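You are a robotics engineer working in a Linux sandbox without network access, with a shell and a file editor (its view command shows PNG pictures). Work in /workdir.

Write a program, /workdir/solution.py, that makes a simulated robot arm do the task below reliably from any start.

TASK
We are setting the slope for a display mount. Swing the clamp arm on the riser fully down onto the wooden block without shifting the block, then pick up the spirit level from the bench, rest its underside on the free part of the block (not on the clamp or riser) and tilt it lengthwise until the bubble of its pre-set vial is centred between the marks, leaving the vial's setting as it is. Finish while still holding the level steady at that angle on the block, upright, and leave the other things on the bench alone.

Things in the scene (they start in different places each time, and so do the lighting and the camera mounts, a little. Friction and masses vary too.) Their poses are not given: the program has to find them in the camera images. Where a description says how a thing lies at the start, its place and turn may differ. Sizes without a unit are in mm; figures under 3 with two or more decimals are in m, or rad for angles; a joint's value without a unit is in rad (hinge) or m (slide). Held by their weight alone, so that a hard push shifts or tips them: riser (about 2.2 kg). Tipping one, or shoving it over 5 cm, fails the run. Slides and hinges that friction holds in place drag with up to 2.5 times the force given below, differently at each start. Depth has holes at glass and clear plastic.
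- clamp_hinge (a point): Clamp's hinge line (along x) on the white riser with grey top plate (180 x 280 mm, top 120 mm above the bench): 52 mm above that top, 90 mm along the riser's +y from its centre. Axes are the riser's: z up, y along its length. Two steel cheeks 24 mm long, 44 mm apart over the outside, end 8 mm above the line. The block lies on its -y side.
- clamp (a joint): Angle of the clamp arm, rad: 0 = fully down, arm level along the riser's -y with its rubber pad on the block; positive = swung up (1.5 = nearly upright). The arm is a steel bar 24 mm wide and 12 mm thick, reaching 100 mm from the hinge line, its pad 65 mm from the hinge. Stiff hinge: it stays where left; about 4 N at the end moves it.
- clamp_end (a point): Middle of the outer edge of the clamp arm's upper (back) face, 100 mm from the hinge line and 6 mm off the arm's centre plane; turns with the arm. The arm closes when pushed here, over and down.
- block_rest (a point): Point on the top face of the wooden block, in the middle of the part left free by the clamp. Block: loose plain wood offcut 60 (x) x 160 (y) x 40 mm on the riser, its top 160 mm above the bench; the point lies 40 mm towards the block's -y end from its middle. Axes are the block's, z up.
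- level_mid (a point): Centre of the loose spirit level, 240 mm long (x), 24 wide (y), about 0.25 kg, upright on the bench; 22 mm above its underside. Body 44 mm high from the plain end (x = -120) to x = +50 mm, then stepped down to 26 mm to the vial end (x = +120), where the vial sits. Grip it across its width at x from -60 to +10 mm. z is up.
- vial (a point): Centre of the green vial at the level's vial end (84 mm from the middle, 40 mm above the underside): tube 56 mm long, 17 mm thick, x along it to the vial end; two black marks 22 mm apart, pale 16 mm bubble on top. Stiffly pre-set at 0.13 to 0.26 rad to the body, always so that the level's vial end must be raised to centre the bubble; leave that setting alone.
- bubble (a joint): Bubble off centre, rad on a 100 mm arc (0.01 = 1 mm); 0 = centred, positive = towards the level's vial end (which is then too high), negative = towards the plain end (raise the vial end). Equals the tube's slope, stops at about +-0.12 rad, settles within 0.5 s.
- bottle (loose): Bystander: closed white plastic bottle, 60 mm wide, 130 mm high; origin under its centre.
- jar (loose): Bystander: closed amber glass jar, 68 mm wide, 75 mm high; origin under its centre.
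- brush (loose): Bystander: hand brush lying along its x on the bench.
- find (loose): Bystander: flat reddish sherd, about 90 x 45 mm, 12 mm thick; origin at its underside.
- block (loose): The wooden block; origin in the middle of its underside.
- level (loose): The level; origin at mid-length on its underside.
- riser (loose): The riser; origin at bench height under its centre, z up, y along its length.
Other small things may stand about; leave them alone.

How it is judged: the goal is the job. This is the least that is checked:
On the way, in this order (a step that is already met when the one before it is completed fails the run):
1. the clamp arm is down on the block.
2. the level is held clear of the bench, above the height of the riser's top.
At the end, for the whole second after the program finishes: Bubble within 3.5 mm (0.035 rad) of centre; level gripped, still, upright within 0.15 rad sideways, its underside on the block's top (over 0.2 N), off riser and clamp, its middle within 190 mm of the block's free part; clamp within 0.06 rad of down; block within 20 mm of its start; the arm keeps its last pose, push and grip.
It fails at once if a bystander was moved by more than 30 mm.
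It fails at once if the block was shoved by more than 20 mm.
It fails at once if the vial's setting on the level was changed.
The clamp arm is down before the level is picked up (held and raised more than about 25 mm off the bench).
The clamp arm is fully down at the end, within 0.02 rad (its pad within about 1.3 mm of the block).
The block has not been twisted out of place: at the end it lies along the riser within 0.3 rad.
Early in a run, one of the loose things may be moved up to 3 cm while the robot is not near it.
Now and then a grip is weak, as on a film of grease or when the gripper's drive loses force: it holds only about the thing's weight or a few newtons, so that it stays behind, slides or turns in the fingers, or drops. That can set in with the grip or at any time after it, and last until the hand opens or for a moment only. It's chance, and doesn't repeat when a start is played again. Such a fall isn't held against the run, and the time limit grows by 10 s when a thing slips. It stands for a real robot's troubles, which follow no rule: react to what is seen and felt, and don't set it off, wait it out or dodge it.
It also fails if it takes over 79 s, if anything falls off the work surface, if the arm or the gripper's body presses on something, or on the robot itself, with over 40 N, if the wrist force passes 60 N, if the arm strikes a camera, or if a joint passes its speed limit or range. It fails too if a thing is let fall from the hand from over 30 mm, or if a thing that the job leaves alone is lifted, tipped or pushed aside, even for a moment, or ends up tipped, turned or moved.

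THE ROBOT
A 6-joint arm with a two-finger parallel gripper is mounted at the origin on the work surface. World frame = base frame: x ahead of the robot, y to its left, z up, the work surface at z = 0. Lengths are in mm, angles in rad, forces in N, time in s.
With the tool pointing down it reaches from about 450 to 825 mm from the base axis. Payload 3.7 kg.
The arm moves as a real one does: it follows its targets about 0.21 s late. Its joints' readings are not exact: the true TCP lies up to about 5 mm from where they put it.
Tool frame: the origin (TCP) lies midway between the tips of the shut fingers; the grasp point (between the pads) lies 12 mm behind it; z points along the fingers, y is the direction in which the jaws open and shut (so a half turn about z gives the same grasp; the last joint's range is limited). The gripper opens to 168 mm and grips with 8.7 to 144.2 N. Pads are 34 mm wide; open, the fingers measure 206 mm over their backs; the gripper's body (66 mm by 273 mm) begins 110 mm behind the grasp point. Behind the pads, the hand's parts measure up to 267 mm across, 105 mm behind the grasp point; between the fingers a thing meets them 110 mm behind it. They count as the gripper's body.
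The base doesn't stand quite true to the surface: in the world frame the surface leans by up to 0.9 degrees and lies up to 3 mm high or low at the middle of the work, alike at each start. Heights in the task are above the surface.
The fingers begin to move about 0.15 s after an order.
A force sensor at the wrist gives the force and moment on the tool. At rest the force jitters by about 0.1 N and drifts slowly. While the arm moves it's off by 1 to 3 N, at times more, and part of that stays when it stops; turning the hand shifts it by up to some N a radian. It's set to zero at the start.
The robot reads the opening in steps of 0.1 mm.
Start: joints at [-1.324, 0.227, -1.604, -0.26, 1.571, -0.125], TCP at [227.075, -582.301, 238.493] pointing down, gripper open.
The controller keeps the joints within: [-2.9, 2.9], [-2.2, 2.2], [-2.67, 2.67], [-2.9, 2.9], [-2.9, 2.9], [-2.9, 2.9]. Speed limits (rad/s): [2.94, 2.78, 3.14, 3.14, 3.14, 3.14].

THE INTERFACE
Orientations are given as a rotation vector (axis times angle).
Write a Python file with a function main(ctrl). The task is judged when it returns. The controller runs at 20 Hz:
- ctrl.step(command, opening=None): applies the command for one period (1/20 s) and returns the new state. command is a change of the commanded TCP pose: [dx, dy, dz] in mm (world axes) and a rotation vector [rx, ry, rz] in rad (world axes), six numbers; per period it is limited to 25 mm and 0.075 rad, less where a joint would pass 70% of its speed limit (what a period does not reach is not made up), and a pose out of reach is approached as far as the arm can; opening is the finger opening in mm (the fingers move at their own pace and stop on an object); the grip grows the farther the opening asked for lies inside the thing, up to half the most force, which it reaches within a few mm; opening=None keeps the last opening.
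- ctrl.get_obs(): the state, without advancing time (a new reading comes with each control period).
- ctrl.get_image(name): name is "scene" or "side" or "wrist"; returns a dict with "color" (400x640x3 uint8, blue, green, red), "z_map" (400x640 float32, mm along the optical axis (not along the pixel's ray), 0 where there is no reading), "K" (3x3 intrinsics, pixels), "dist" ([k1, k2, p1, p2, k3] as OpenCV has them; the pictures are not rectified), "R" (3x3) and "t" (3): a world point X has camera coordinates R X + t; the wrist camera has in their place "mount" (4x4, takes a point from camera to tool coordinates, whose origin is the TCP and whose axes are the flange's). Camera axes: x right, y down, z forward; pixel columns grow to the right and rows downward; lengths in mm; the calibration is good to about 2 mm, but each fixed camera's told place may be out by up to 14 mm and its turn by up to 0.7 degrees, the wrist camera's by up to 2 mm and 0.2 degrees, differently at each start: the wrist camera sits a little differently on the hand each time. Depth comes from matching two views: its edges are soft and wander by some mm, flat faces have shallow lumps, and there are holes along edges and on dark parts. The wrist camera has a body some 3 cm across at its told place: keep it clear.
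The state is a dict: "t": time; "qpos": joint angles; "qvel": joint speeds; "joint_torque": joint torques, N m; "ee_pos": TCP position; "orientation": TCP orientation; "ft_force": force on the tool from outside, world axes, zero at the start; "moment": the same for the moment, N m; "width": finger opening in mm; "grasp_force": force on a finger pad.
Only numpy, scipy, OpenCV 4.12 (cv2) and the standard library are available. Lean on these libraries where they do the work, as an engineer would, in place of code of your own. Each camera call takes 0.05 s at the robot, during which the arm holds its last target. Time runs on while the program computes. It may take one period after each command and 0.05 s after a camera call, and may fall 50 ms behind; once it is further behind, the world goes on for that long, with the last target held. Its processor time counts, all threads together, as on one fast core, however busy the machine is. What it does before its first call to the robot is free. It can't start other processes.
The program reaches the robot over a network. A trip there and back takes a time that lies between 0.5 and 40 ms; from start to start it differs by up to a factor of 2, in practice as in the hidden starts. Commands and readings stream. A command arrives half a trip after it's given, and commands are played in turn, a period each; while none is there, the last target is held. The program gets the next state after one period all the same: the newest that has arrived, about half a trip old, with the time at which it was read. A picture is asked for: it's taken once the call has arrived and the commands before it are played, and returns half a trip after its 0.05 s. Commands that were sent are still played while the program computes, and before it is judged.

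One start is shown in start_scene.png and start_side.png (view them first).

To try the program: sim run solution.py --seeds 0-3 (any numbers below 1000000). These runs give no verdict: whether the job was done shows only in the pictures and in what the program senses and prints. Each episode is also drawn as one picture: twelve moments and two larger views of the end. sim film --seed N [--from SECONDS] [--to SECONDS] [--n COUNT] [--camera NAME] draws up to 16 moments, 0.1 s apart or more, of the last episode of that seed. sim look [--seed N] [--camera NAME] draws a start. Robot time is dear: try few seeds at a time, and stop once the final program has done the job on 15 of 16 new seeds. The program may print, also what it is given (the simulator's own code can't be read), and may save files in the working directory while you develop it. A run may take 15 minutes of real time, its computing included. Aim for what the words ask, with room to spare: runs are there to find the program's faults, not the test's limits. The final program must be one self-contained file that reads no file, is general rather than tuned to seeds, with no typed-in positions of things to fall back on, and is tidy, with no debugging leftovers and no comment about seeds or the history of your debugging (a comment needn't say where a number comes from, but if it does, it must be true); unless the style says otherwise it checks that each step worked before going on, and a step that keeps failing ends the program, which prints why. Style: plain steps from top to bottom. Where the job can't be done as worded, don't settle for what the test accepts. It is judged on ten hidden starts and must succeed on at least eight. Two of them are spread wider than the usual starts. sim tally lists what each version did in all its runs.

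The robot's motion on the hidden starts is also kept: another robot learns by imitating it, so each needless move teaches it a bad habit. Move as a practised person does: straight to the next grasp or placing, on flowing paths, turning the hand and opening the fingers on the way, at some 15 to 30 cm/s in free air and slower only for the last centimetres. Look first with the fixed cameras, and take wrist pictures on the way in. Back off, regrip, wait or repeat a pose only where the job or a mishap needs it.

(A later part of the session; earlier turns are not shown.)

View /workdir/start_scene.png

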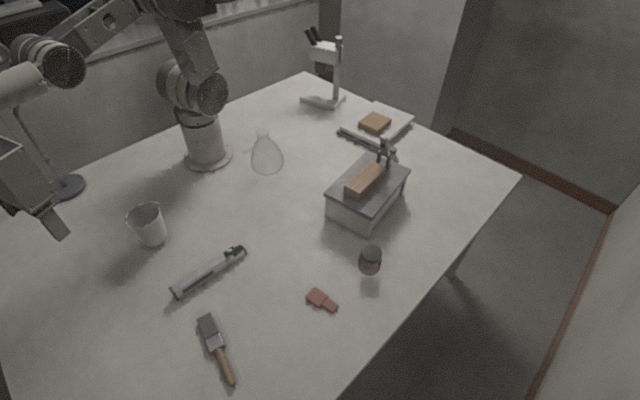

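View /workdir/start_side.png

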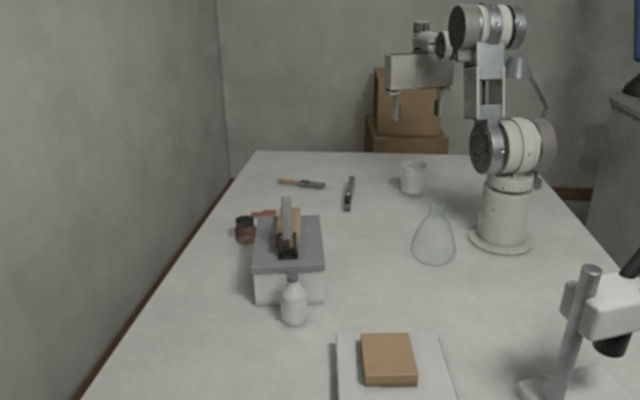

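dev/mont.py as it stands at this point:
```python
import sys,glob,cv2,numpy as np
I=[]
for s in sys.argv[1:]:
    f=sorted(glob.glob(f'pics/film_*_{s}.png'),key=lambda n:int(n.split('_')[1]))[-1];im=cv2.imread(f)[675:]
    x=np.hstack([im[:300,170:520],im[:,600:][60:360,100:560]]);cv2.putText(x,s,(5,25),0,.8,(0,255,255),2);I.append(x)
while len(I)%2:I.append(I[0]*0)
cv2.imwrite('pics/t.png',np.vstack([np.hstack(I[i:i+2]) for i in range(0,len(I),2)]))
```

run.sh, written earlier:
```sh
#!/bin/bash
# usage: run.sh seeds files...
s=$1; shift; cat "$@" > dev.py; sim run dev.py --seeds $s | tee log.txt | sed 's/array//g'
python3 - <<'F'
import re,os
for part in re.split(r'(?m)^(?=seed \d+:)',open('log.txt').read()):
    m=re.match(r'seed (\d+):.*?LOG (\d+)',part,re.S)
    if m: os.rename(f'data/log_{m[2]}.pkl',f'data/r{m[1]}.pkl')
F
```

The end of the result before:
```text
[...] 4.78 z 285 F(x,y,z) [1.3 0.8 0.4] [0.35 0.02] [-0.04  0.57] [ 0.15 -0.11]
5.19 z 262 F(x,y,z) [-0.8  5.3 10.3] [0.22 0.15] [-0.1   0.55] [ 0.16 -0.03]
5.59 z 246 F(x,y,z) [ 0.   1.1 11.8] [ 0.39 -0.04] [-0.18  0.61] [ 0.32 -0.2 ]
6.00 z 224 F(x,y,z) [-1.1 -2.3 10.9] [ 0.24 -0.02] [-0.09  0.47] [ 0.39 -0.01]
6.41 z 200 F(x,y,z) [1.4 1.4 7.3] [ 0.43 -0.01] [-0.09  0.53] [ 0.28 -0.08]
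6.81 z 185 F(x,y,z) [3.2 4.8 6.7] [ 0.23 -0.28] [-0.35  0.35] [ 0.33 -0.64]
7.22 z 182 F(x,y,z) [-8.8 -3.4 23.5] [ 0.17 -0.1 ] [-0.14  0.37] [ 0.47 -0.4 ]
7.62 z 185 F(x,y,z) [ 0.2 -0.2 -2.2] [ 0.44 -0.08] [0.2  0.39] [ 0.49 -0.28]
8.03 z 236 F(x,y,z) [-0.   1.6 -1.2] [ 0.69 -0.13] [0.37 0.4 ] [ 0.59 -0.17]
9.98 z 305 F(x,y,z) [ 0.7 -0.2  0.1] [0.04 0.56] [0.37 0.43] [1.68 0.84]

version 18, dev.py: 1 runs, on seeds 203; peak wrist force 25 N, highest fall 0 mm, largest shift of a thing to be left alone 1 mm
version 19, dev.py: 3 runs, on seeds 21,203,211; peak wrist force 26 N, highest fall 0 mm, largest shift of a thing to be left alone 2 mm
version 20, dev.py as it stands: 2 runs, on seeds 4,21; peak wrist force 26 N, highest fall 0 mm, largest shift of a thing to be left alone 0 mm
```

```bash
cd /workdir; rm -f run.sh dev.py log.txt; md5sum solution.py; sim run solution.py --seeds 300-307 | grep -v -e drawn -e printed; python3 dev/mont.py 300 301 302 303 304 305 306 307; sim tally solution.py | tail -1
```

View /workdir/pics/t.png

```text
d3ab856b2236d78419accd8c48ec2364  solution.py
seed 300: ran (16.09 s)
  peaks (forces smoothed over 0.04 s; joint_speed as a share of its limit): {'wrist_N': 25.48, 'joint_speed': 0.33}
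    done: bubble -0.4 mm off centre, tilt 0.250 rad, 4.1 N on the block
seed 301: ran (18.22 s, 0.07 s of it while the program computed)
  peaks (forces smoothed over 0.04 s; joint_speed as a share of its limit): {'wrist_N': 22.27, 'joint_speed': 0.55}
    done: bubble -0.8 mm off centre, tilt 0.213 rad, 3.3 N on the block
seed 302: ran (17.44 s, 0.06 s of it while the program computed)
  peaks (forces smoothed over 0.04 s; joint_speed as a share of its limit): {'wrist_N': 30.33, 'joint_speed': 0.28}
    done: bubble -0.5 mm off centre, tilt 0.214 rad, 4.0 N on the block
seed 303: ran (16.75 s, 0.06 s of it while the program computed)
  peaks (forces smoothed over 0.04 s; joint_speed as a share of its limit): {'wrist_N': 29.19, 'joint_speed': 0.55}
    done: bubble -0.6 mm off centre, tilt 0.202 rad, 4.6 N on the block
seed 304: ran (15.9 s, 0.06 s of it while the program computed)
  peaks (forces smoothed over 0.04 s; joint_speed as a share of its limit): {'wrist_N': 28.29, 'joint_speed': 0.21}
    done: bubble -0.6 mm off centre, tilt 0.128 rad, 5.0 N on the block
seed 305: ran (17.4 s, 0.08 s of it while the program computed)
  peaks (forces smoothed over 0.04 s; joint_speed as a share of its limit): {'wrist_N': 30.95, 'joint_speed': 0.25}
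    done: bubble -0.3 mm off centre, tilt 0.145 rad, 6.7 N on the block
seed 306: ran (18.86 s, 0.06 s of it while the program computed)
  peaks (forces smoothed over 0.04 s; joint_speed as a share of its limit): {'wrist_N': 25.47, 'joint_speed': 0.38}
    done: bubble +0.2 mm off centre, tilt 0.141 rad, 4.2 N on the block
seed 307: ran (17.64 s, 0.05 s of it while the program computed)
  peaks (forces smoothed over 0.04 s; joint_speed as a share of its limit): {'wrist_N': 29.22, 'joint_speed': 0.3}
    done: bubble -0.3 mm off centre, tilt 0.142 rad, 5.9 N on the block
8 run
version 21, solution.py as it stands: 8 runs, on seeds 300-307; peak wrist force 31 N, highest fall 0 mm, largest shift of a thing to be left alone 1 mm
```

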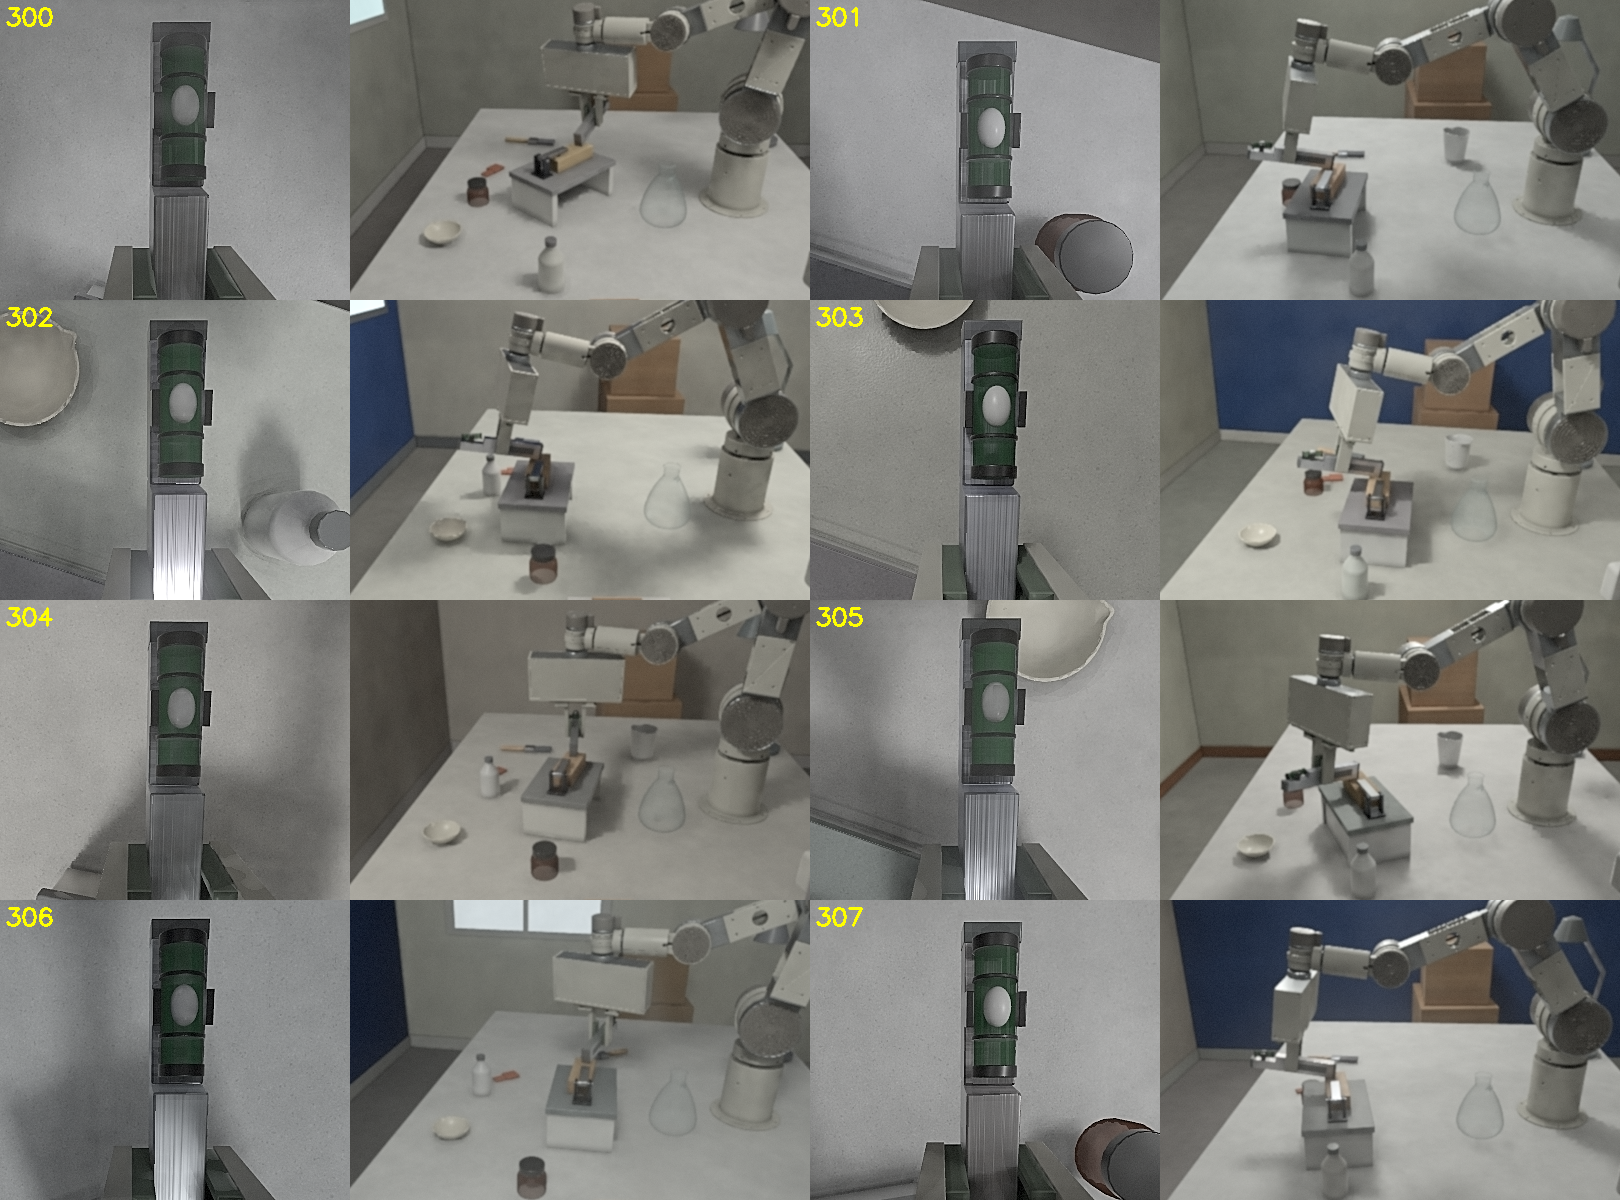

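```bash
cd /workdir; md5sum solution.py; sim run solution.py --seeds 308-315 | grep -v -e drawn -e printed; python3 dev/mont.py 308 309 310 311 312 313 314 315; sim tally solution.py | tail -2
```

```text
d3ab856b2236d78419accd8c48ec2364  solution.py
seed 308: ran (18.12 s, 0.09 s of it while the program computed)
  peaks (forces smoothed over 0.04 s; joint_speed as a share of its limit): {'wrist_N': 30.17, 'joint_speed': 0.33}
    done: bubble -1.0 mm off centre, tilt 0.183 rad, 4.8 N on the block
seed 309: ran (17.43 s, 0.07 s of it while the program computed)
  peaks (forces smoothed over 0.04 s; joint_speed as a share of its limit): {'wrist_N': 34.44, 'joint_speed': 0.37}
    done: bubble -0.4 mm off centre, tilt 0.205 rad, 4.6 N on the block
seed 310: ran (18.52 s, 0.1 s of it while the program computed)
  peaks (forces smoothed over 0.04 s; joint_speed as a share of its limit): {'wrist_N': 33.11, 'joint_speed': 0.32}
    done: bubble -0.3 mm off centre, tilt 0.160 rad, 4.7 N on the block
seed 311: ran (16.19 s)
  peaks (forces smoothed over 0.04 s; joint_speed as a share of its limit): {'wrist_N': 31.01, 'joint_speed': 0.36}
    done: bubble -0.2 mm off centre, tilt 0.145 rad, 5.0 N on the block
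seed 312: ran (16.33 s, 0.05 s of it while the program computed)
  peaks (forces smoothed over 0.04 s; joint_speed as a share of its limit): {'wrist_N': 35.01, 'joint_speed': 0.29}
    done: bubble -0.6 mm off centre, tilt 0.140 rad, 6.0 N on the block
seed 313: ran (17.02 s, 0.13 s of it while the program computed)
  peaks (forces smoothed over 0.04 s; joint_speed as a share of its limit): {'wrist_N': 25.44, 'joint_speed': 0.57}
    done: bubble -0.3 mm off centre, tilt 0.256 rad, 4.3 N on the block
seed 314: ran (19.05 s, 0.06 s of it while the program computed)
  peaks (forces smoothed over 0.04 s; joint_speed as a share of its limit): {'wrist_N': 25.67, 'joint_speed': 0.24}
    done: bubble -0.4 mm off centre, tilt 0.234 rad, 4.1 N on the block
seed 315: ran (15.57 s, 0.28 s of it while the program computed)
  peaks (forces smoothed over 0.04 s; joint_speed as a share of its limit): {'wrist_N': 30.86, 'joint_speed': 0.26}
    done: bubble -0.4 mm off centre, tilt 0.157 rad, 5.1 N on the block
8 run
version 20, dev.py: 2 runs, on seeds 4,21; peak wrist force 26 N, highest fall 0 mm, largest shift of a thing to be left alone 0 mm
version 21, solution.py as it stands: 16 runs, on seeds 300-315; peak wrist force 35 N, highest fall 0 mm, largest shift of a thing to be left alone 1 mm
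```

View /workdir/pics/t.png

```bash
cd /workdir; rm -rf __pycache__; sim tally; wc -l solution.py; cat solution.py
```

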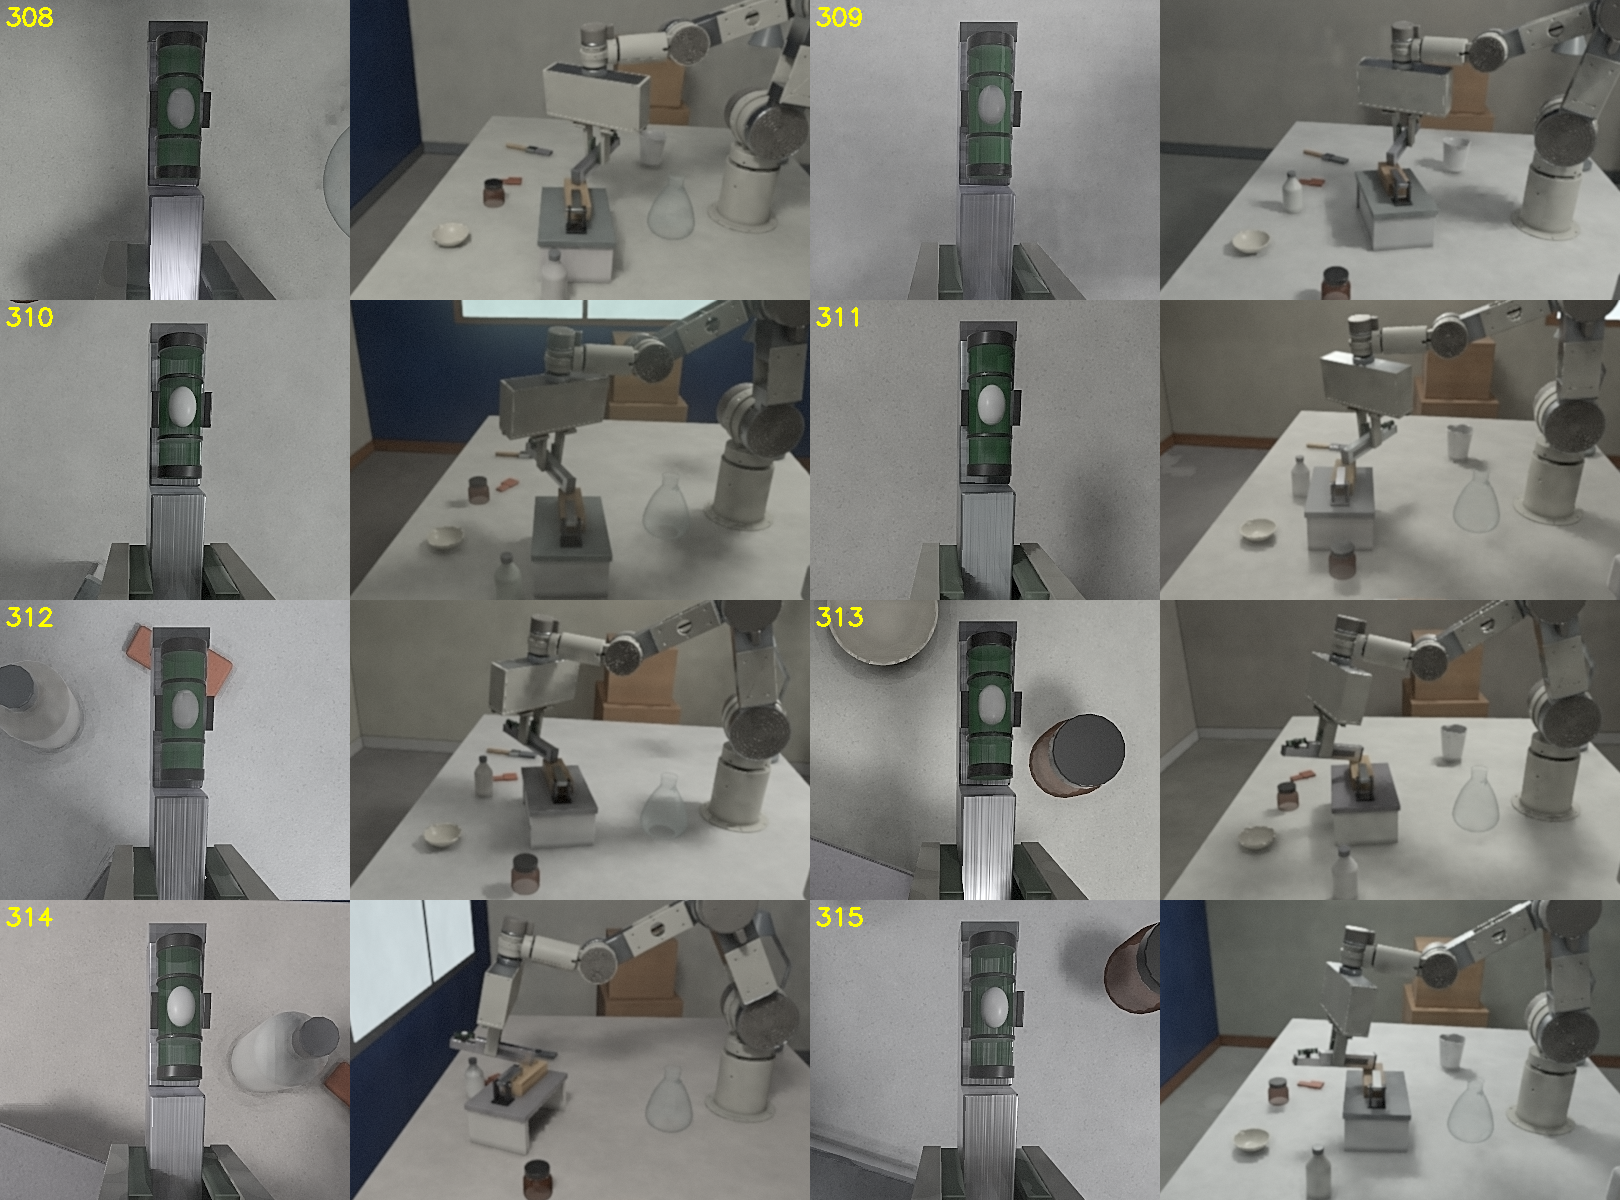

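```text
versions 1-9: 34 runs
version 10, dev.py: 6 runs, on seeds 20,22-25,27; peak wrist force 31 N, highest fall 182 mm, largest shift of a thing to be left alone 214 mm
version 11, dev.py: 1 runs, on seeds 0; peak wrist force 30 N, highest fall 0 mm, largest shift of a thing to be left alone 2 mm
version 12, dev.py: 4 runs, on seeds 1,8,20,27; peak wrist force 30 N, highest fall 160 mm, largest shift of a thing to be left alone 55 mm
version 13, solution.py: 8 runs, on seeds 100-107; peak wrist force 28 N, highest fall 0 mm, largest shift of a thing to be left alone 4 mm
version 14, dev.py: 2 runs, on seeds 105,107; peak wrist force 23 N, highest fall 0 mm, largest shift of a thing to be left alone 1 mm
version 15, solution.py: 17 runs, on seeds 107,200-215; peak wrist force 34 N, highest fall 0 mm, largest shift of a thing to be left alone 2 mm
version 16, dev.py: 1 runs, on seeds 203; peak wrist force 27 N, highest fall 0 mm, largest shift of a thing to be left alone 2 mm
version 17, idle.py: 1 runs, on seeds 203; peak wrist force 0 N, highest fall 0 mm, largest shift of a thing to be left alone 0 mm
version 18, dev.py: 1 runs, on seeds 203; peak wrist force 25 N, highest fall 0 mm, largest shift of a thing to be left alone 1 mm
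version 19, dev.py: 3 runs, on seeds 21,203,211; peak wrist force 26 N, highest fall 0 mm, largest shift of a thing to be left alone 2 mm
version 20, dev.py: 2 runs, on seeds 4,21; peak wrist force 26 N, highest fall 0 mm, largest shift of a thing to be left alone 0 mm
version 21, solution.py as it stands: 16 runs, on seeds 300-315; peak wrist force 35 N, highest fall 0 mm, largest shift of a thing to be left alone 1 mm
802 solution.py
"""Close the clamp, pick up the spirit level, rest it on the block and centre its bubble.

The level is rested on the lower edge of its plain end (its heel) and pivoted about it.
Lengths are in mm, angles in rad, forces in N. The steps are listed in main, at the end.
"""
from collections import deque, namedtuple
from itertools import chain, product

import cv2
import numpy as np
from scipy.interpolate import BSpline
from scipy.ndimage import gaussian_filter1d
from scipy.spatial.transform import Rotation

PERIOD = 0.05
UP = np.array([0.0, 0.0, 1.0])
TRIES, GRIP_TRIES = 4, 8

# The robot.
WRIST_OFFSET = 78.0         # the wrist lies this far to the side of the arm's plane
WRIST_TO_TCP = 313.4
LAST_JOINT_RANGE = 2.88
LONGEST_STEP = 24.0
REACH = (450.0, 820.0)
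TIP_HALF_WIDTH = 16.0       # of the shut fingertips, along the jaws
FINGER_BOX = (21.0, 22.0)   # half width and thickness of a finger, with a margin
BODY_BOX = (39.0, 143.0, 114.0)     # the same for the gripper's body, and its height over the TCP
FAST, CREEP = 270.0, 8.0    # mm/s
ACCELERATION = 600.0        # mm/s^2
TURN_RATE = 1.4             # rad/s
FINGERS_DOWN = Rotation.from_euler("x", np.pi)      # the tool frame within the hand's frame

# The things.
RISER_SIZE, RISER_TOP = (280.0, 180.0), 120.0
BLOCK_SIZE, BLOCK_TOP, REST_ALONG = (160.0, 60.0), 160.0, 40.0
HINGE_ALONG, HINGE_HEIGHT = 90.0, 172.0
BAR_LENGTH, BAR_HALF_THICKNESS = 100.0, 6.0
LEVEL_HALF_LENGTH, LEVEL_WIDTH, LEVEL_TOP, STEP_ALONG = 120.0, 24.0, 44.0, 50.0
VIAL_ALONG, VIAL_HEIGHT, VIAL_RADIUS, VIAL_SETTING = 84.0, 40.0, 8.5, 0.195
MARK_SPACING, BUBBLE_ARC = 22.0, 100.0
LEAST_GLASS = 100.0         # mm^2 of the vial that must be in view

# The way the job is done.
CLAMP_FORCE = 19.0          # more than the stiffest hinge drags with
LOWEST_GRIP, HIGHEST_GRIP = 8.0, 27.0   # of the TCP over the level's underside
GRIP_LEANS = (0.0, 0.08, -0.08, 0.16, -0.16, 0.24, -0.24)
SHUT, SQUEEZE, AJAR, OPEN = 0.0, 12.0, 42.0, 58.0
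FIRM_GRIP = 60.0            # a sound squeeze reaches 72 N
FIRST_TILT = 0.15
HEEL_FORCE = 5.0
BUBBLE_TOLERANCE = 0.01

Clamp = namedtuple("Clamp", "hinge back angle")     # back: the riser's +y
Level = namedtuple("Level", "middle heading")       # middle of the underside, in the world
Held = namedtuple("Held", "middle tilt")            # the same, in the hand's frame
Grip = namedtuple("Grip", "level height lean opening")


class Failure(Exception):
    """A step keeps failing; the program ends."""


class Mishap(Exception):
    """The level is not held as it should be and has to be gripped anew."""


# ---------------------------------------------------------------- geometry

def wrap(angle):
    return (angle + np.pi) % (2 * np.pi) - np.pi


def direction(heading):
    return np.array([np.cos(heading), np.sin(heading), 0.0])


def heading_of(vector):
    return np.arctan2(vector[1], vector[0])


def attitude(heading, tilt, lean=0.0):
    """The hand's frame: x along the heading, raised by the tilt; z back along the fingers."""
    return Rotation.from_euler("ZYX", [heading, -tilt, lean])


def along_across(points, origin, heading):
    axis, offsets = direction(heading), points[:, :2] - origin[:2]
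    return offsets @ axis[:2], offsets @ [-axis[1], axis[0]]


def first_joint(wrist):
    """The base joint's angle; the last joint's is this less the hand's heading."""
    return heading_of(wrist) - np.arcsin(WRIST_OFFSET / np.hypot(*wrist[:2]))


def heel_of(held):
    return held.middle - attitude(0, held.tilt).apply([LEVEL_HALF_LENGTH, 0, 0])


# ---------------------------------------------------------------- moving

class Hand:
    """Keeps the commanded pose (position; heading, tilt and lean) and moves it along smooth paths."""

    def __init__(self, ctrl):
        self.ctrl = ctrl
        self.state = ctrl.get_obs()
        self.position = self.state["ee_pos"].copy()
        self.angles = np.array([self.state["qpos"][0] - self.state["qpos"][5], 0, 0])
        self.velocity, self.rates = np.zeros(3), np.zeros(3)
        self.opening = None
        self.recent_lift = deque(maxlen=13)
        self.weak_periods = 0

    @property
    def lift(self):
        """The upward force on the tool."""
        return self.state["ft_force"][2]

    @property
    def holds_level(self):
        return self.opening == SQUEEZE and self.state["width"] > LEVEL_WIDTH - 4

    def heading_for(self, point, heading):
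        """The heading nearest to the wanted one that the last joint allows over the point."""
        base = first_joint(point)
        turn, present = wrap(heading - base), self.angles[0] - base
        if abs(turn) > 3.0 and abs(present) > 2.5:
            turn = np.pi * np.sign(present)
        return base + np.clip(turn, -LAST_JOINT_RANGE, LAST_JOINT_RANGE)

    def step(self, position=None, angles=None):
        shift = np.zeros(3) if position is None else position - self.position
        shift *= LONGEST_STEP / max(np.linalg.norm(shift), LONGEST_STEP)
        position = self.position + shift
        angles = np.array(self.angles if angles is None else angles, float)
        base = first_joint(position + attitude(*angles).apply(WRIST_TO_TCP * UP))
        angles[0] = np.clip(angles[0], base - LAST_JOINT_RANGE, base + LAST_JOINT_RANGE)
        turn = (attitude(*angles) * attitude(*self.angles).inv()).as_rotvec()
        self.velocity, self.rates = shift / PERIOD, (angles - self.angles) / PERIOD
        self.position, self.angles = position, angles
        self.state = self.ctrl.step(np.r_[shift, turn], self.opening)
        self.recent_lift.append(self.lift)
        self.weak_periods = self.weak_periods + 1 if self.state["grasp_force"] < FIRM_GRIP else 0

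    def wait(self, seconds):
        for _ in range(round(seconds / PERIOD)):
            self.step()

    def halt(self):
        """Brake, and let the arm catch up."""
        for _ in range(3):
            self.step(self.position + 0.5 * PERIOD * self.velocity,
                      self.angles + 0.5 * PERIOD * self.rates)
        self.wait(0.2)

    def glide(self, route, angles=None, turn_above=-np.inf):
        """Follow a route of (point, speed) with rounded corners, yielding after each period.

        The path carries on from the present velocity and reaches the last point at that
        point's speed. The hand turns to the angles on the way, once it is above turn_above.
        """
        speed, end_speed = np.linalg.norm(self.velocity), route[-1][1]
        knots = [np.r_[self.position, max(speed, route[0][1], 100)]]
        if speed > 20:
            lead = min(0.15, 0.4 * np.linalg.norm(route[0][0] - self.position) / speed)
            knots.append(np.r_[self.position + lead * self.velocity, knots[0][3]])
        knots = np.array(knots + [np.r_[point, limit] for point, limit in route])
        knots[-1, 3] = max(end_speed, 0.5 * knots[-2, 3])
        degree = min(2, len(knots) - 1)
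        spans = np.r_[[0] * degree, np.linspace(0, 1, len(knots) - degree + 1), [1] * degree]
        samples = BSpline(spans, knots, degree)(np.linspace(0, 1, 200))
        path, limits = samples[:, :3], samples[:, 3]

        # Go as fast as the limits, the bends and the acceleration allow, unless the turn takes longer.
        chords = np.diff(path, axis=0)
        lengths = np.linalg.norm(chords, axis=1) + 1e-9
        bends = np.linalg.norm(np.diff(chords / lengths[:, None], axis=0), axis=1) / lengths[1:]
        limits[1:-1] = np.minimum(limits[1:-1], np.sqrt(ACCELERATION / (bends + 1e-9)) + 5)
        gain = 2 * ACCELERATION * np.r_[0, np.cumsum(lengths)]
        angles = self.angles if angles is None else np.asarray(angles, float)
        turn_time = np.linalg.norm(angles - self.angles) / (0.8 * TURN_RATE)
        first = np.argmax(path[:-20, 2] > turn_above)
        for cruise in FAST * 0.95 ** np.arange(70):
            limits[first:] = np.minimum(limits[first:], cruise)
            squares = np.maximum(limits ** 2, speed ** 2 - gain)
            squares[0], squares[-1] = speed ** 2, min(squares[-1], end_speed ** 2)
            squares = np.minimum.accumulate(squares - gain) + gain
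            squares = np.minimum.accumulate((squares + gain)[::-1])[::-1] - gain
            speeds = np.sqrt(np.maximum(squares, 1e-6))
            times = np.r_[0, np.cumsum(2 * lengths / (speeds[1:] + speeds[:-1]))]
            if times[-1] - times[first] >= turn_time:
                break
        count = int(np.ceil(max(times[-1], times[first] + turn_time) / PERIOD))
        times *= count * PERIOD / times[-1]
        ticks = PERIOD * np.arange(1, count + 1)
        phase = (ticks - PERIOD / 2 - times[first]) / (times[-1] - times[first])
        turned = np.cumsum(np.clip(np.minimum(phase, 1 - phase), 1e-9, 0.2))    # ramps up, holds, ramps down
        start = self.angles
        for tick, share in zip(ticks, turned / turned[-1]):
            self.step(np.array([np.interp(tick, times, axis) for axis in path.T]),
                      start + share * (angles - start))
            yield

    def go(self, route, angles=None, turn_above=-np.inf):
        for _ in self.glide(route, angles, turn_above):
            pass

    def touch_down(self, depth):
        """Creep down until something bears. Returns the lift felt before that, or None."""
        for _ in range(round(depth / (CREEP * PERIOD))):
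            unloaded = np.median(self.recent_lift)
            self.step(self.position - CREEP * PERIOD * UP)
            if self.lift > unloaded + 2.5:
                self.step(self.position + 0.16 * CREEP * UP)    # take back what the lag would add
                return unloaded
        return None

    def photo(self):
        """A wrist picture, with the tool's pose at the start of the camera's 0.05 s."""
        before = self.state
        image = self.ctrl.get_image("wrist")
        after = self.state = self.ctrl.get_obs()
        share = 1 - PERIOD / max(after["t"] - before["t"], PERIOD)
        tools = Rotation.from_rotvec([before["orientation"], after["orientation"]])
        image["position"] = (1 - share) * before["ee_pos"] + share * after["ee_pos"]
        image["tool"] = tools.mean([1 - share, share])
        return image


# ---------------------------------------------------------------- seeing the bench

RAYS = {}


def rays_of(image):
    """Each pixel's undistorted ray, scaled to unit depth."""
    key = image["K"].tobytes() + image["dist"].tobytes()
    if key not in RAYS:
        rows, columns = image["z_map"].shape
        pixels = np.dstack(np.meshgrid(np.arange(columns), np.arange(rows))).astype(np.float32)
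        flat = cv2.undistortPoints(pixels.reshape(-1, 1, 2), image["K"], image["dist"])
        RAYS[key] = np.dstack([flat.reshape(rows, columns, 2), np.ones((rows, columns), np.float32)])
    return RAYS[key]


def green_glass_of(image):
    """Mask of the patches without depth that are green, or from afar at least not amber."""
    holes = (image["z_map"] == 0).astype(np.uint8)
    _, green, red = cv2.split(image["color"])
    least = (1.06 if "mount" in image else 0.9) * green.mean() / red.mean()
    return (holes > 0) & (cv2.blur(255 * holes, (3, 3)) > 100) & (green > least * red)


class View:
    """A depth picture as points (x, y, height above the bench)."""

    def __init__(self, image):
        self.image, self.rays = image, rays_of(image)
        if "mount" in image:
            self.axes = image["tool"].as_matrix() @ image["mount"][:3, :3]
            self.eye = image["position"] + image["tool"].apply(image["mount"][:3, 3])
            stride, self.cell = 2, 2.5
        else:
            self.axes, self.eye = image["R"].T, -image["R"].T @ image["t"]
            stride, self.cell = 1, 4.0
        depth = image["z_map"][::stride, ::stride]
        hand = ((depth > 0) & (depth < 240)).astype(np.uint8)       # left out with its soft edges
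        seen = (depth > 0) & (cv2.dilate(hand, np.ones((7, 7), np.uint8)) == 0)
        points = (self.rays[::stride, ::stride][seen] * depth[seen, None]) @ self.axes.T + self.eye
        reach = np.hypot(points[:, 0], points[:, 1])
        points = points[(reach > 200) & (reach < 1000) & (points[:, 0] > 50) & (points[:, 2] > -50)]

        low = points[points[:, 2] < 40][::9]
        if len(low) < 100:
            raise Failure("the bench is not in view")
        terms = np.c_[low[:, :2], np.ones(len(low))]
        self.bench = np.array([0, 0, np.median(low[:, 2])])
        for tolerance in (12, 5, 2.5):
            near = np.abs(low[:, 2] - terms @ self.bench) < tolerance
            self.bench = np.linalg.lstsq(terms[near], low[near, 2], rcond=None)[0]
        points[:, 2] -= points[:, :2] @ self.bench[:2] + self.bench[2]
        self.points = points

    def world(self, xy, height):
        return np.r_[xy[:2], xy[:2] @ self.bench[:2] + self.bench[2] + height]

    def layer(self, height):
        return self.points[np.abs(self.points[:, 2] - height) < 5, :2]

    def cast(self, mask, height):
        """Where the rays of the masked pixels meet the given height."""
        rays = self.rays[mask] @ self.axes.T
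        normal = np.r_[-self.bench[:2], 1]
        depth = (height + self.bench[2] - normal @ self.eye) / (rays @ normal)
        return (self.eye + depth[:, None] * rays)[:, :2]


def flat_tops(points, cell):
    """Centre, heading and (length, width) of each patch that the points (x, y) fill."""
< truncated lines 315-492 >
...(5, 3), np.uint8)) == 0
    darkness = 1 - green / (cv2.medianBlur(green, 15) + 1.0)
    lines = (clear * (darkness + 0.3 * solid)).sum(1) / (clear.sum(1) + 4)
    lines = gaussian_filter1d(lines, 0.5 / pitch)
    centres = np.arange(-5, 5.1, pitch)
    pairs = sum(np.interp(centres + side * MARK_SPACING / 2, rows, lines) for side in (-1, 1))
    if pairs.max() - np.median(pairs) < 0.08:
        return None
    return (along[bubble].mean() - centres[np.argmax(pairs)]) / BUBBLE_ARC


# ---------------------------------------------------------------- the clamp

def survey(ctrl):
    """Find the clamp and the level roughly, with the fixed cameras."""
    rays_of(ctrl.get_image("wrist"))        # worked out now, not while the arm moves
    for _ in range(TRIES):
        scene, side = View(ctrl.get_image("scene")), View(ctrl.get_image("side"))
        clamp = find_clamp(scene, side) or find_clamp(side, scene)
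        level = find_level(scene) or find_level(side)
        if clamp and level:
            return clamp, level
    raise Failure("the fixed cameras do not show the " + ("level" if clamp else "riser and its clamp"))


def clamp_angles(hand, clamp):
    """The jaws lie along the bar; the wrist camera is on the side away from the robot."""
    heading = heading_of(clamp.back) + np.pi / 2
    if direction(heading) @ clamp.hinge < 0:
        heading += np.pi
    return hand.heading_for(clamp.hinge, heading), 0, 0


def swing_round(start, goal):
    """A point midway that keeps the path as far from the robot's base as its ends are."""
    middle = (start + goal) / 2
    radius = min(np.hypot(*start[:2]), np.hypot(*goal[:2]), 560)
    middle[:2] *= max(1, radius / np.hypot(*middle[:2]))
    middle[2] = max(start[2], goal[2])
    return middle


def approach_clamp(hand, clamp):
    """Shut the fingers, come in over the block and measure the clamp and block on the way."""
    hand.opening = SHUT
    angles = clamp_angles(hand, clamp)
    over_block = clamp.hinge - 120 * clamp.back + 140 * UP - 20 * direction(angles[0])
    route = [(over_block, 0)]
    if np.linalg.norm(over_block - hand.position) > 250:
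        lead_in = over_block - 70 * clamp.back
        route = [(swing_round(hand.position, lead_in), FAST), (lead_in, FAST), (over_block, 200)]
    for attempt in range(TRIES):
        hand.go(route, angles)
        view = View(hand.photo())
        seen = find_clamp(view)
        rest = find_block_rest(view, seen) if seen else None
        if rest is not None:
            return seen, rest
        route = [(over_block + (attempt + 1) * (30 * UP + 15 * clamp.back), 0)]
    raise Failure("the wrist camera does not show the riser, clamp and block")


def fingertips_at(clamp, angle, radius):
    """The TCP when the fingertips' leading edge is on the bar's back at that angle and radius."""
    outward = np.sin(angle) * UP - np.cos(angle) * clamp.back
    normal = np.cos(angle) * UP + np.sin(angle) * clamp.back
    return clamp.hinge + radius * outward + BAR_HALF_THICKNESS * normal + TIP_HALF_WIDTH * clamp.back


def push_clamp(hand, clamp):
    """Reach over the bar and sweep it down with the fingertips until it is felt to stop."""
    # While the bar is steep the fingertips slide towards the hinge, so that friction presses the
    # riser down. Lower down that friction would drag the riser along, so they ease back instead.
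    sweep = np.linspace(clamp.angle + 0.22, 0.02, 8)
    radii = np.interp(sweep, (0, 0.7, 1.6), (85.5, 84, 88))
    radii += 28 * np.maximum(sweep - clamp.angle + 0.2, 0)      # come onto the bar from above
    arc = [fingertips_at(clamp, angle, radius) for angle, radius in zip(sweep, radii)]
    over = arc[0] + 6 * clamp.back
    over[2] = clamp.hinge[2] + BAR_LENGTH * np.sin(clamp.angle) + 40
    route = [(over, 200)] + [(point, 100) for point in arc[:-1]] + [(arc[-1], CREEP)]
    for _ in hand.glide(route, clamp_angles(hand, clamp)):
        if np.linalg.norm(hand.state["ft_force"]) > CLAMP_FORCE + 6:
            hand.step(hand.state["ee_pos"])     # blocked: give up the rest of the sweep
            hand.step()
            return
    while hand.lift < CLAMP_FORCE and hand.position[2] > arc[-1][2] - 12:
        hand.step(hand.position - 1.5 * CREEP * PERIOD * UP)


def close_clamp(hand, clamp, level):
    """Close the clamp and check it while leaving for the level. Returns it and the resting point."""
    for _ in range(TRIES):
        clamp, rest = approach_clamp(hand, clamp)
        push_clamp(hand, clamp)
        away = 60 * direction(heading_of(level.middle - hand.position))
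        hand.go([(hand.position + 85 * UP, FAST), (hand.position + 100 * UP + away, 220)])
        view = View(hand.photo())
        if clamp_gap(view, clamp) < 0.016:
            rest_now = find_block_rest(view, clamp)
            return clamp, rest if rest_now is None else rest_now
        print("the clamp is not fully down")
    raise Failure("the clamp does not close")


# ---------------------------------------------------------------- the level

def approach_level(hand, level):
    """Open and turn the hand on the way to the level, measure it on the way down, plan the grip."""
    hand.opening = OPEN
    height = 175
    for _ in range(TRIES + 1):
        above = level.middle + height * UP
        route = [(above, 150 if hand.position[2] > above[2] else 0)]
        if np.hypot(*(above - hand.position)[:2]) > 60:
            lead_in = np.r_[above[:2], max(above[2] + 50, min(hand.position[2], 270))]
            route = [(swing_round(hand.position, lead_in), FAST), (lead_in, FAST), (above, 180)]
        hand.go(route, (hand.heading_for(level.middle, level.heading), 0, 0), turn_above=70)
        view = View(hand.photo())
        seen = find_level(view)
        if seen is None:
            level, height = search_level(hand), 175
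        elif (np.linalg.norm(seen.middle - level.middle) < 50
              and abs(wrap(seen.heading - level.heading)) < 0.3):
            return plan_grip(view, seen)
        else:
            level, height = seen, 150
    raise Failure("the wrist camera does not find the level where it should be")


def search_level(hand):
    """Look for the level from above, and with the fixed cameras."""
    hand.halt()
    hand.go([(np.r_[hand.position[:2], max(hand.position[2], 290)], 0)], (hand.angles[0], 0, 0))
    hand.wait(0.2)
    for _ in range(TRIES):
        level = (find_level(View(hand.photo())) or find_level(View(hand.ctrl.get_image("scene")))
                 or find_level(View(hand.ctrl.get_image("side"))))
        if level and np.hypot(*level.middle[:2]) > REACH[1] + 30:
            raise Failure("the level lies out of reach")
        if level:
            return level
        hand.wait(0.3)
    raise Failure("the level is not to be seen standing upright")


def grip_level(hand, grip):
    """Go down around the level's middle and grip it, with the vial under the wrist camera."""
    angles = hand.heading_for(grip.level.middle, grip.level.heading), 0, grip.lean
    point = grip.level.middle + attitude(*angles).apply(grip.height * UP)
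    hand.opening = grip.opening
    motion = hand.glide([(point, 0)], angles)
    if hand.position[2] > point[2] + 90:
        motion = chain(hand.glide([(point + 75 * UP, 220), (point + 45 * UP, 160)], angles), motion)
    start = hand.state["ft_force"]
    for _ in motion:
        if np.linalg.norm(hand.state["ft_force"] - start) > 12:
            hand.step()
            hand.go([(hand.position + 50 * UP, 0)])
            raise Mishap("the hand met something on its way down")
    hand.opening = SQUEEZE
    for _ in range(16):
        hand.step()
        if hand.weak_periods == 0 and hand.state["width"] < LEVEL_WIDTH + 1.5:
            return see_grip(hand, hand.photo())
    raise Mishap("the fingers did not close firmly on the level")


def feel_grip(hand, patience=4):
    """Check that the level is between the fingers and their force has not stayed low."""
    if not hand.holds_level:
        raise Mishap("the level has left the fingers")
    if hand.weak_periods > patience:
        raise Mishap("the grip is weak")


def see_grip(hand, image, gripped=None):
    """The level's pose in the hand, if it has not moved much since it was gripped."""
    feel_grip(hand)
    held = find_held(image)
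    if held is None:
        raise Mishap("the level does not lie in the fingers as it should")
    if gripped and (np.linalg.norm(held.middle - gripped.middle) > 8 or abs(held.tilt - gripped.tilt) > 0.06):
        raise Mishap("the level has slipped in the fingers")
    return held


def least_turn(hand, point, allowed):
    """Of the allowed headings over the point, the one nearest to the hand's."""
    headings = [heading for heading in first_joint(point) + np.linspace(-2.6, 2.6, 105) if allowed(heading)]
    if not headings:
        raise Failure("the block is out of reach")
    return min(headings, key=lambda heading: abs(heading - hand.angles[0]))


def carry(hand, goal, angles):
    """Glide up, across and down to just over the goal, turning once the level is clear."""
    start = hand.position
    top = goal[2] + 45
    route = [(goal + 45 * UP, 200), (goal + 5 * UP, CREEP)]
    if start[2] < top:
        corner = start + 0.25 * (goal - start)
        corner[2] = top + 10
        route = [(start + 0.5 * (top - start[2]) * UP, FAST), (corner, FAST)] + route
    return hand.glide(route, angles, turn_above=min(max(start[2] + 20, 160), top - 15))


def rest_on_block(hand, gripped, clamp, rest):
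    """Carry the level over and lower its heel onto the block. Returns the lift felt before contact."""
    def clear_of_clamp_and_in_reach(heading):
        reach = np.hypot(*(rest + LEVEL_HALF_LENGTH * direction(heading))[:2])
        return direction(heading) @ clamp.back < 0.35 and REACH[0] < reach < REACH[1]

    angles = least_turn(hand, rest, clear_of_clamp_and_in_reach), FIRST_TILT - gripped.tilt, 0
    lifted_height, look_due = hand.position[2] + 15, True
    for _ in carry(hand, rest - attitude(*angles).apply(heel_of(gripped)), angles):
        # Look at the grip just after lifting off, and again whenever its force has dipped.
        lifted = hand.state["ee_pos"][2] > lifted_height
        feel_grip(hand, patience=4 if lifted else 0)
        if hand.weak_periods:
            look_due = True
        elif look_due and lifted:
            see_grip(hand, hand.photo(), gripped)
            look_due = False
    see_grip(hand, hand.photo(), gripped)
    unloaded = hand.touch_down(14)
    if unloaded is None:
        raise Mishap("the level does not bear on the block")
    return unloaded


def pivot(hand, held, change, unloaded):
    """Tilt the level about its heel, keeping the heel pressed down, and let the bubble settle."""
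    heel, (heading, tilt, _) = heel_of(held), hand.angles
    anchor = hand.position + attitude(heading, tilt).apply(heel)
    duration = 0.2 + abs(change) / 0.15
    for time in np.arange(PERIOD, duration + 0.65, PERIOD):
        share = min(time / duration, 1)
        angles = heading, tilt + change * share ** 2 * (3 - 2 * share), 0
        anchor = anchor + 0.012 * (hand.lift - unloaded - HEEL_FORCE) * UP
        hand.step(anchor - attitude(*angles).apply(heel), angles)
        feel_grip(hand)


def centre_bubble(hand, gripped, unloaded):
    """Tilt by what the bubble shows until it is centred with the heel bearing on the block."""
    for attempt in range(2 * TRIES):
        image = hand.photo()
        held = see_grip(hand, image, gripped)
        offset = read_bubble(image, held)
        bearing = 0.6 * HEEL_FORCE < hand.lift - unloaded < 2 * HEEL_FORCE
        steady = attempt > 0 and bearing and hand.weak_periods == 0
        if steady and offset is not None and abs(offset) < BUBBLE_TOLERANCE:
            return offset
        pivot(hand, held, 0 if offset is None else -offset, unloaded)
    raise Failure("the bubble does not come to rest between the marks")


# ---------------------------------------------------------------- after a mishap

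def is_over(hand, level):
    return np.hypot(*(hand.position - level.middle)[:2]) < 40


def set_down(hand, grip, clamp, rest):
    """Lay a badly held level flat: where it stood if the hand is still there, or else across the block."""
    image = hand.photo()
    held = find_held(image) or Held(-grip.height * UP, 0)
    heading = hand.heading_for(grip.level.middle, grip.level.heading)
    if is_over(hand, grip.level) and abs(hand.angles[0] - heading) < 0.1:
        angles = heading, -held.tilt, grip.lean
        goal = grip.level.middle - attitude(*angles).apply(held.middle)
        gap = image["position"][2] - goal[2]
        if gap < 4 and abs(held.tilt) < 0.03:
            return
        motion = hand.glide([(goal + 0.4 * gap * UP, 160), (goal + min(5, 0.3 * gap) * UP, CREEP)], angles)
    else:
        heading = least_turn(hand, rest, lambda way: abs(direction(way) @ clamp.back) < 0.1)
        angles = heading, -held.tilt, 0
        motion = carry(hand, rest - attitude(*angles).apply(held.middle), angles)
    start = hand.lift
    for _ in motion:
        if not hand.holds_level or hand.lift > max(start, 0) + 12:
            return
    hand.touch_down(12)


def recover(hand, grip, clamp, rest):
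    """Let go of the level safely, find it again and plan a new grip."""
    hand.halt()
    if hand.holds_level:
        set_down(hand, grip, clamp, rest)
    if hand.holds_level:
        hand.opening = AJAR
        hand.wait(0.45)
        image = hand.photo()
        held = find_held(image)
        if held is not None and abs(held.tilt + hand.angles[1]) < 0.06 and abs(hand.angles[2]) < 0.01:
            middle = image["position"] + attitude(*hand.angles).apply(held.middle)
            return Grip(Level(middle, hand.angles[0]), grip.height, 0, AJAR)
    return approach_level(hand, grip.level if is_over(hand, grip.level) else search_level(hand))


# ---------------------------------------------------------------- the job

def main(ctrl):
    hand = Hand(ctrl)
    try:
        clamp, level = survey(ctrl)
        clamp, rest = close_clamp(hand, clamp, level)
        grip = approach_level(hand, level)
        for _ in range(GRIP_TRIES):
            try:
                gripped = grip_level(hand, grip)
                unloaded = rest_on_block(hand, gripped, clamp, rest)
                offset = centre_bubble(hand, gripped, unloaded)
                print(f"done: bubble {BUBBLE_ARC * offset:+.1f} mm off centre, "
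                      f"tilt {hand.angles[1] + gripped.tilt:.3f} rad, "
                      f"{hand.lift - unloaded:.1f} N on the block")
                return
            except Mishap as mishap:
                print(f"gripping anew: {mishap}")
                grip = recover(hand, grip, clamp, rest)
        raise Failure("the level cannot be held firmly")
    except Failure as failure:
        print(f"stopped: {failure}")
```

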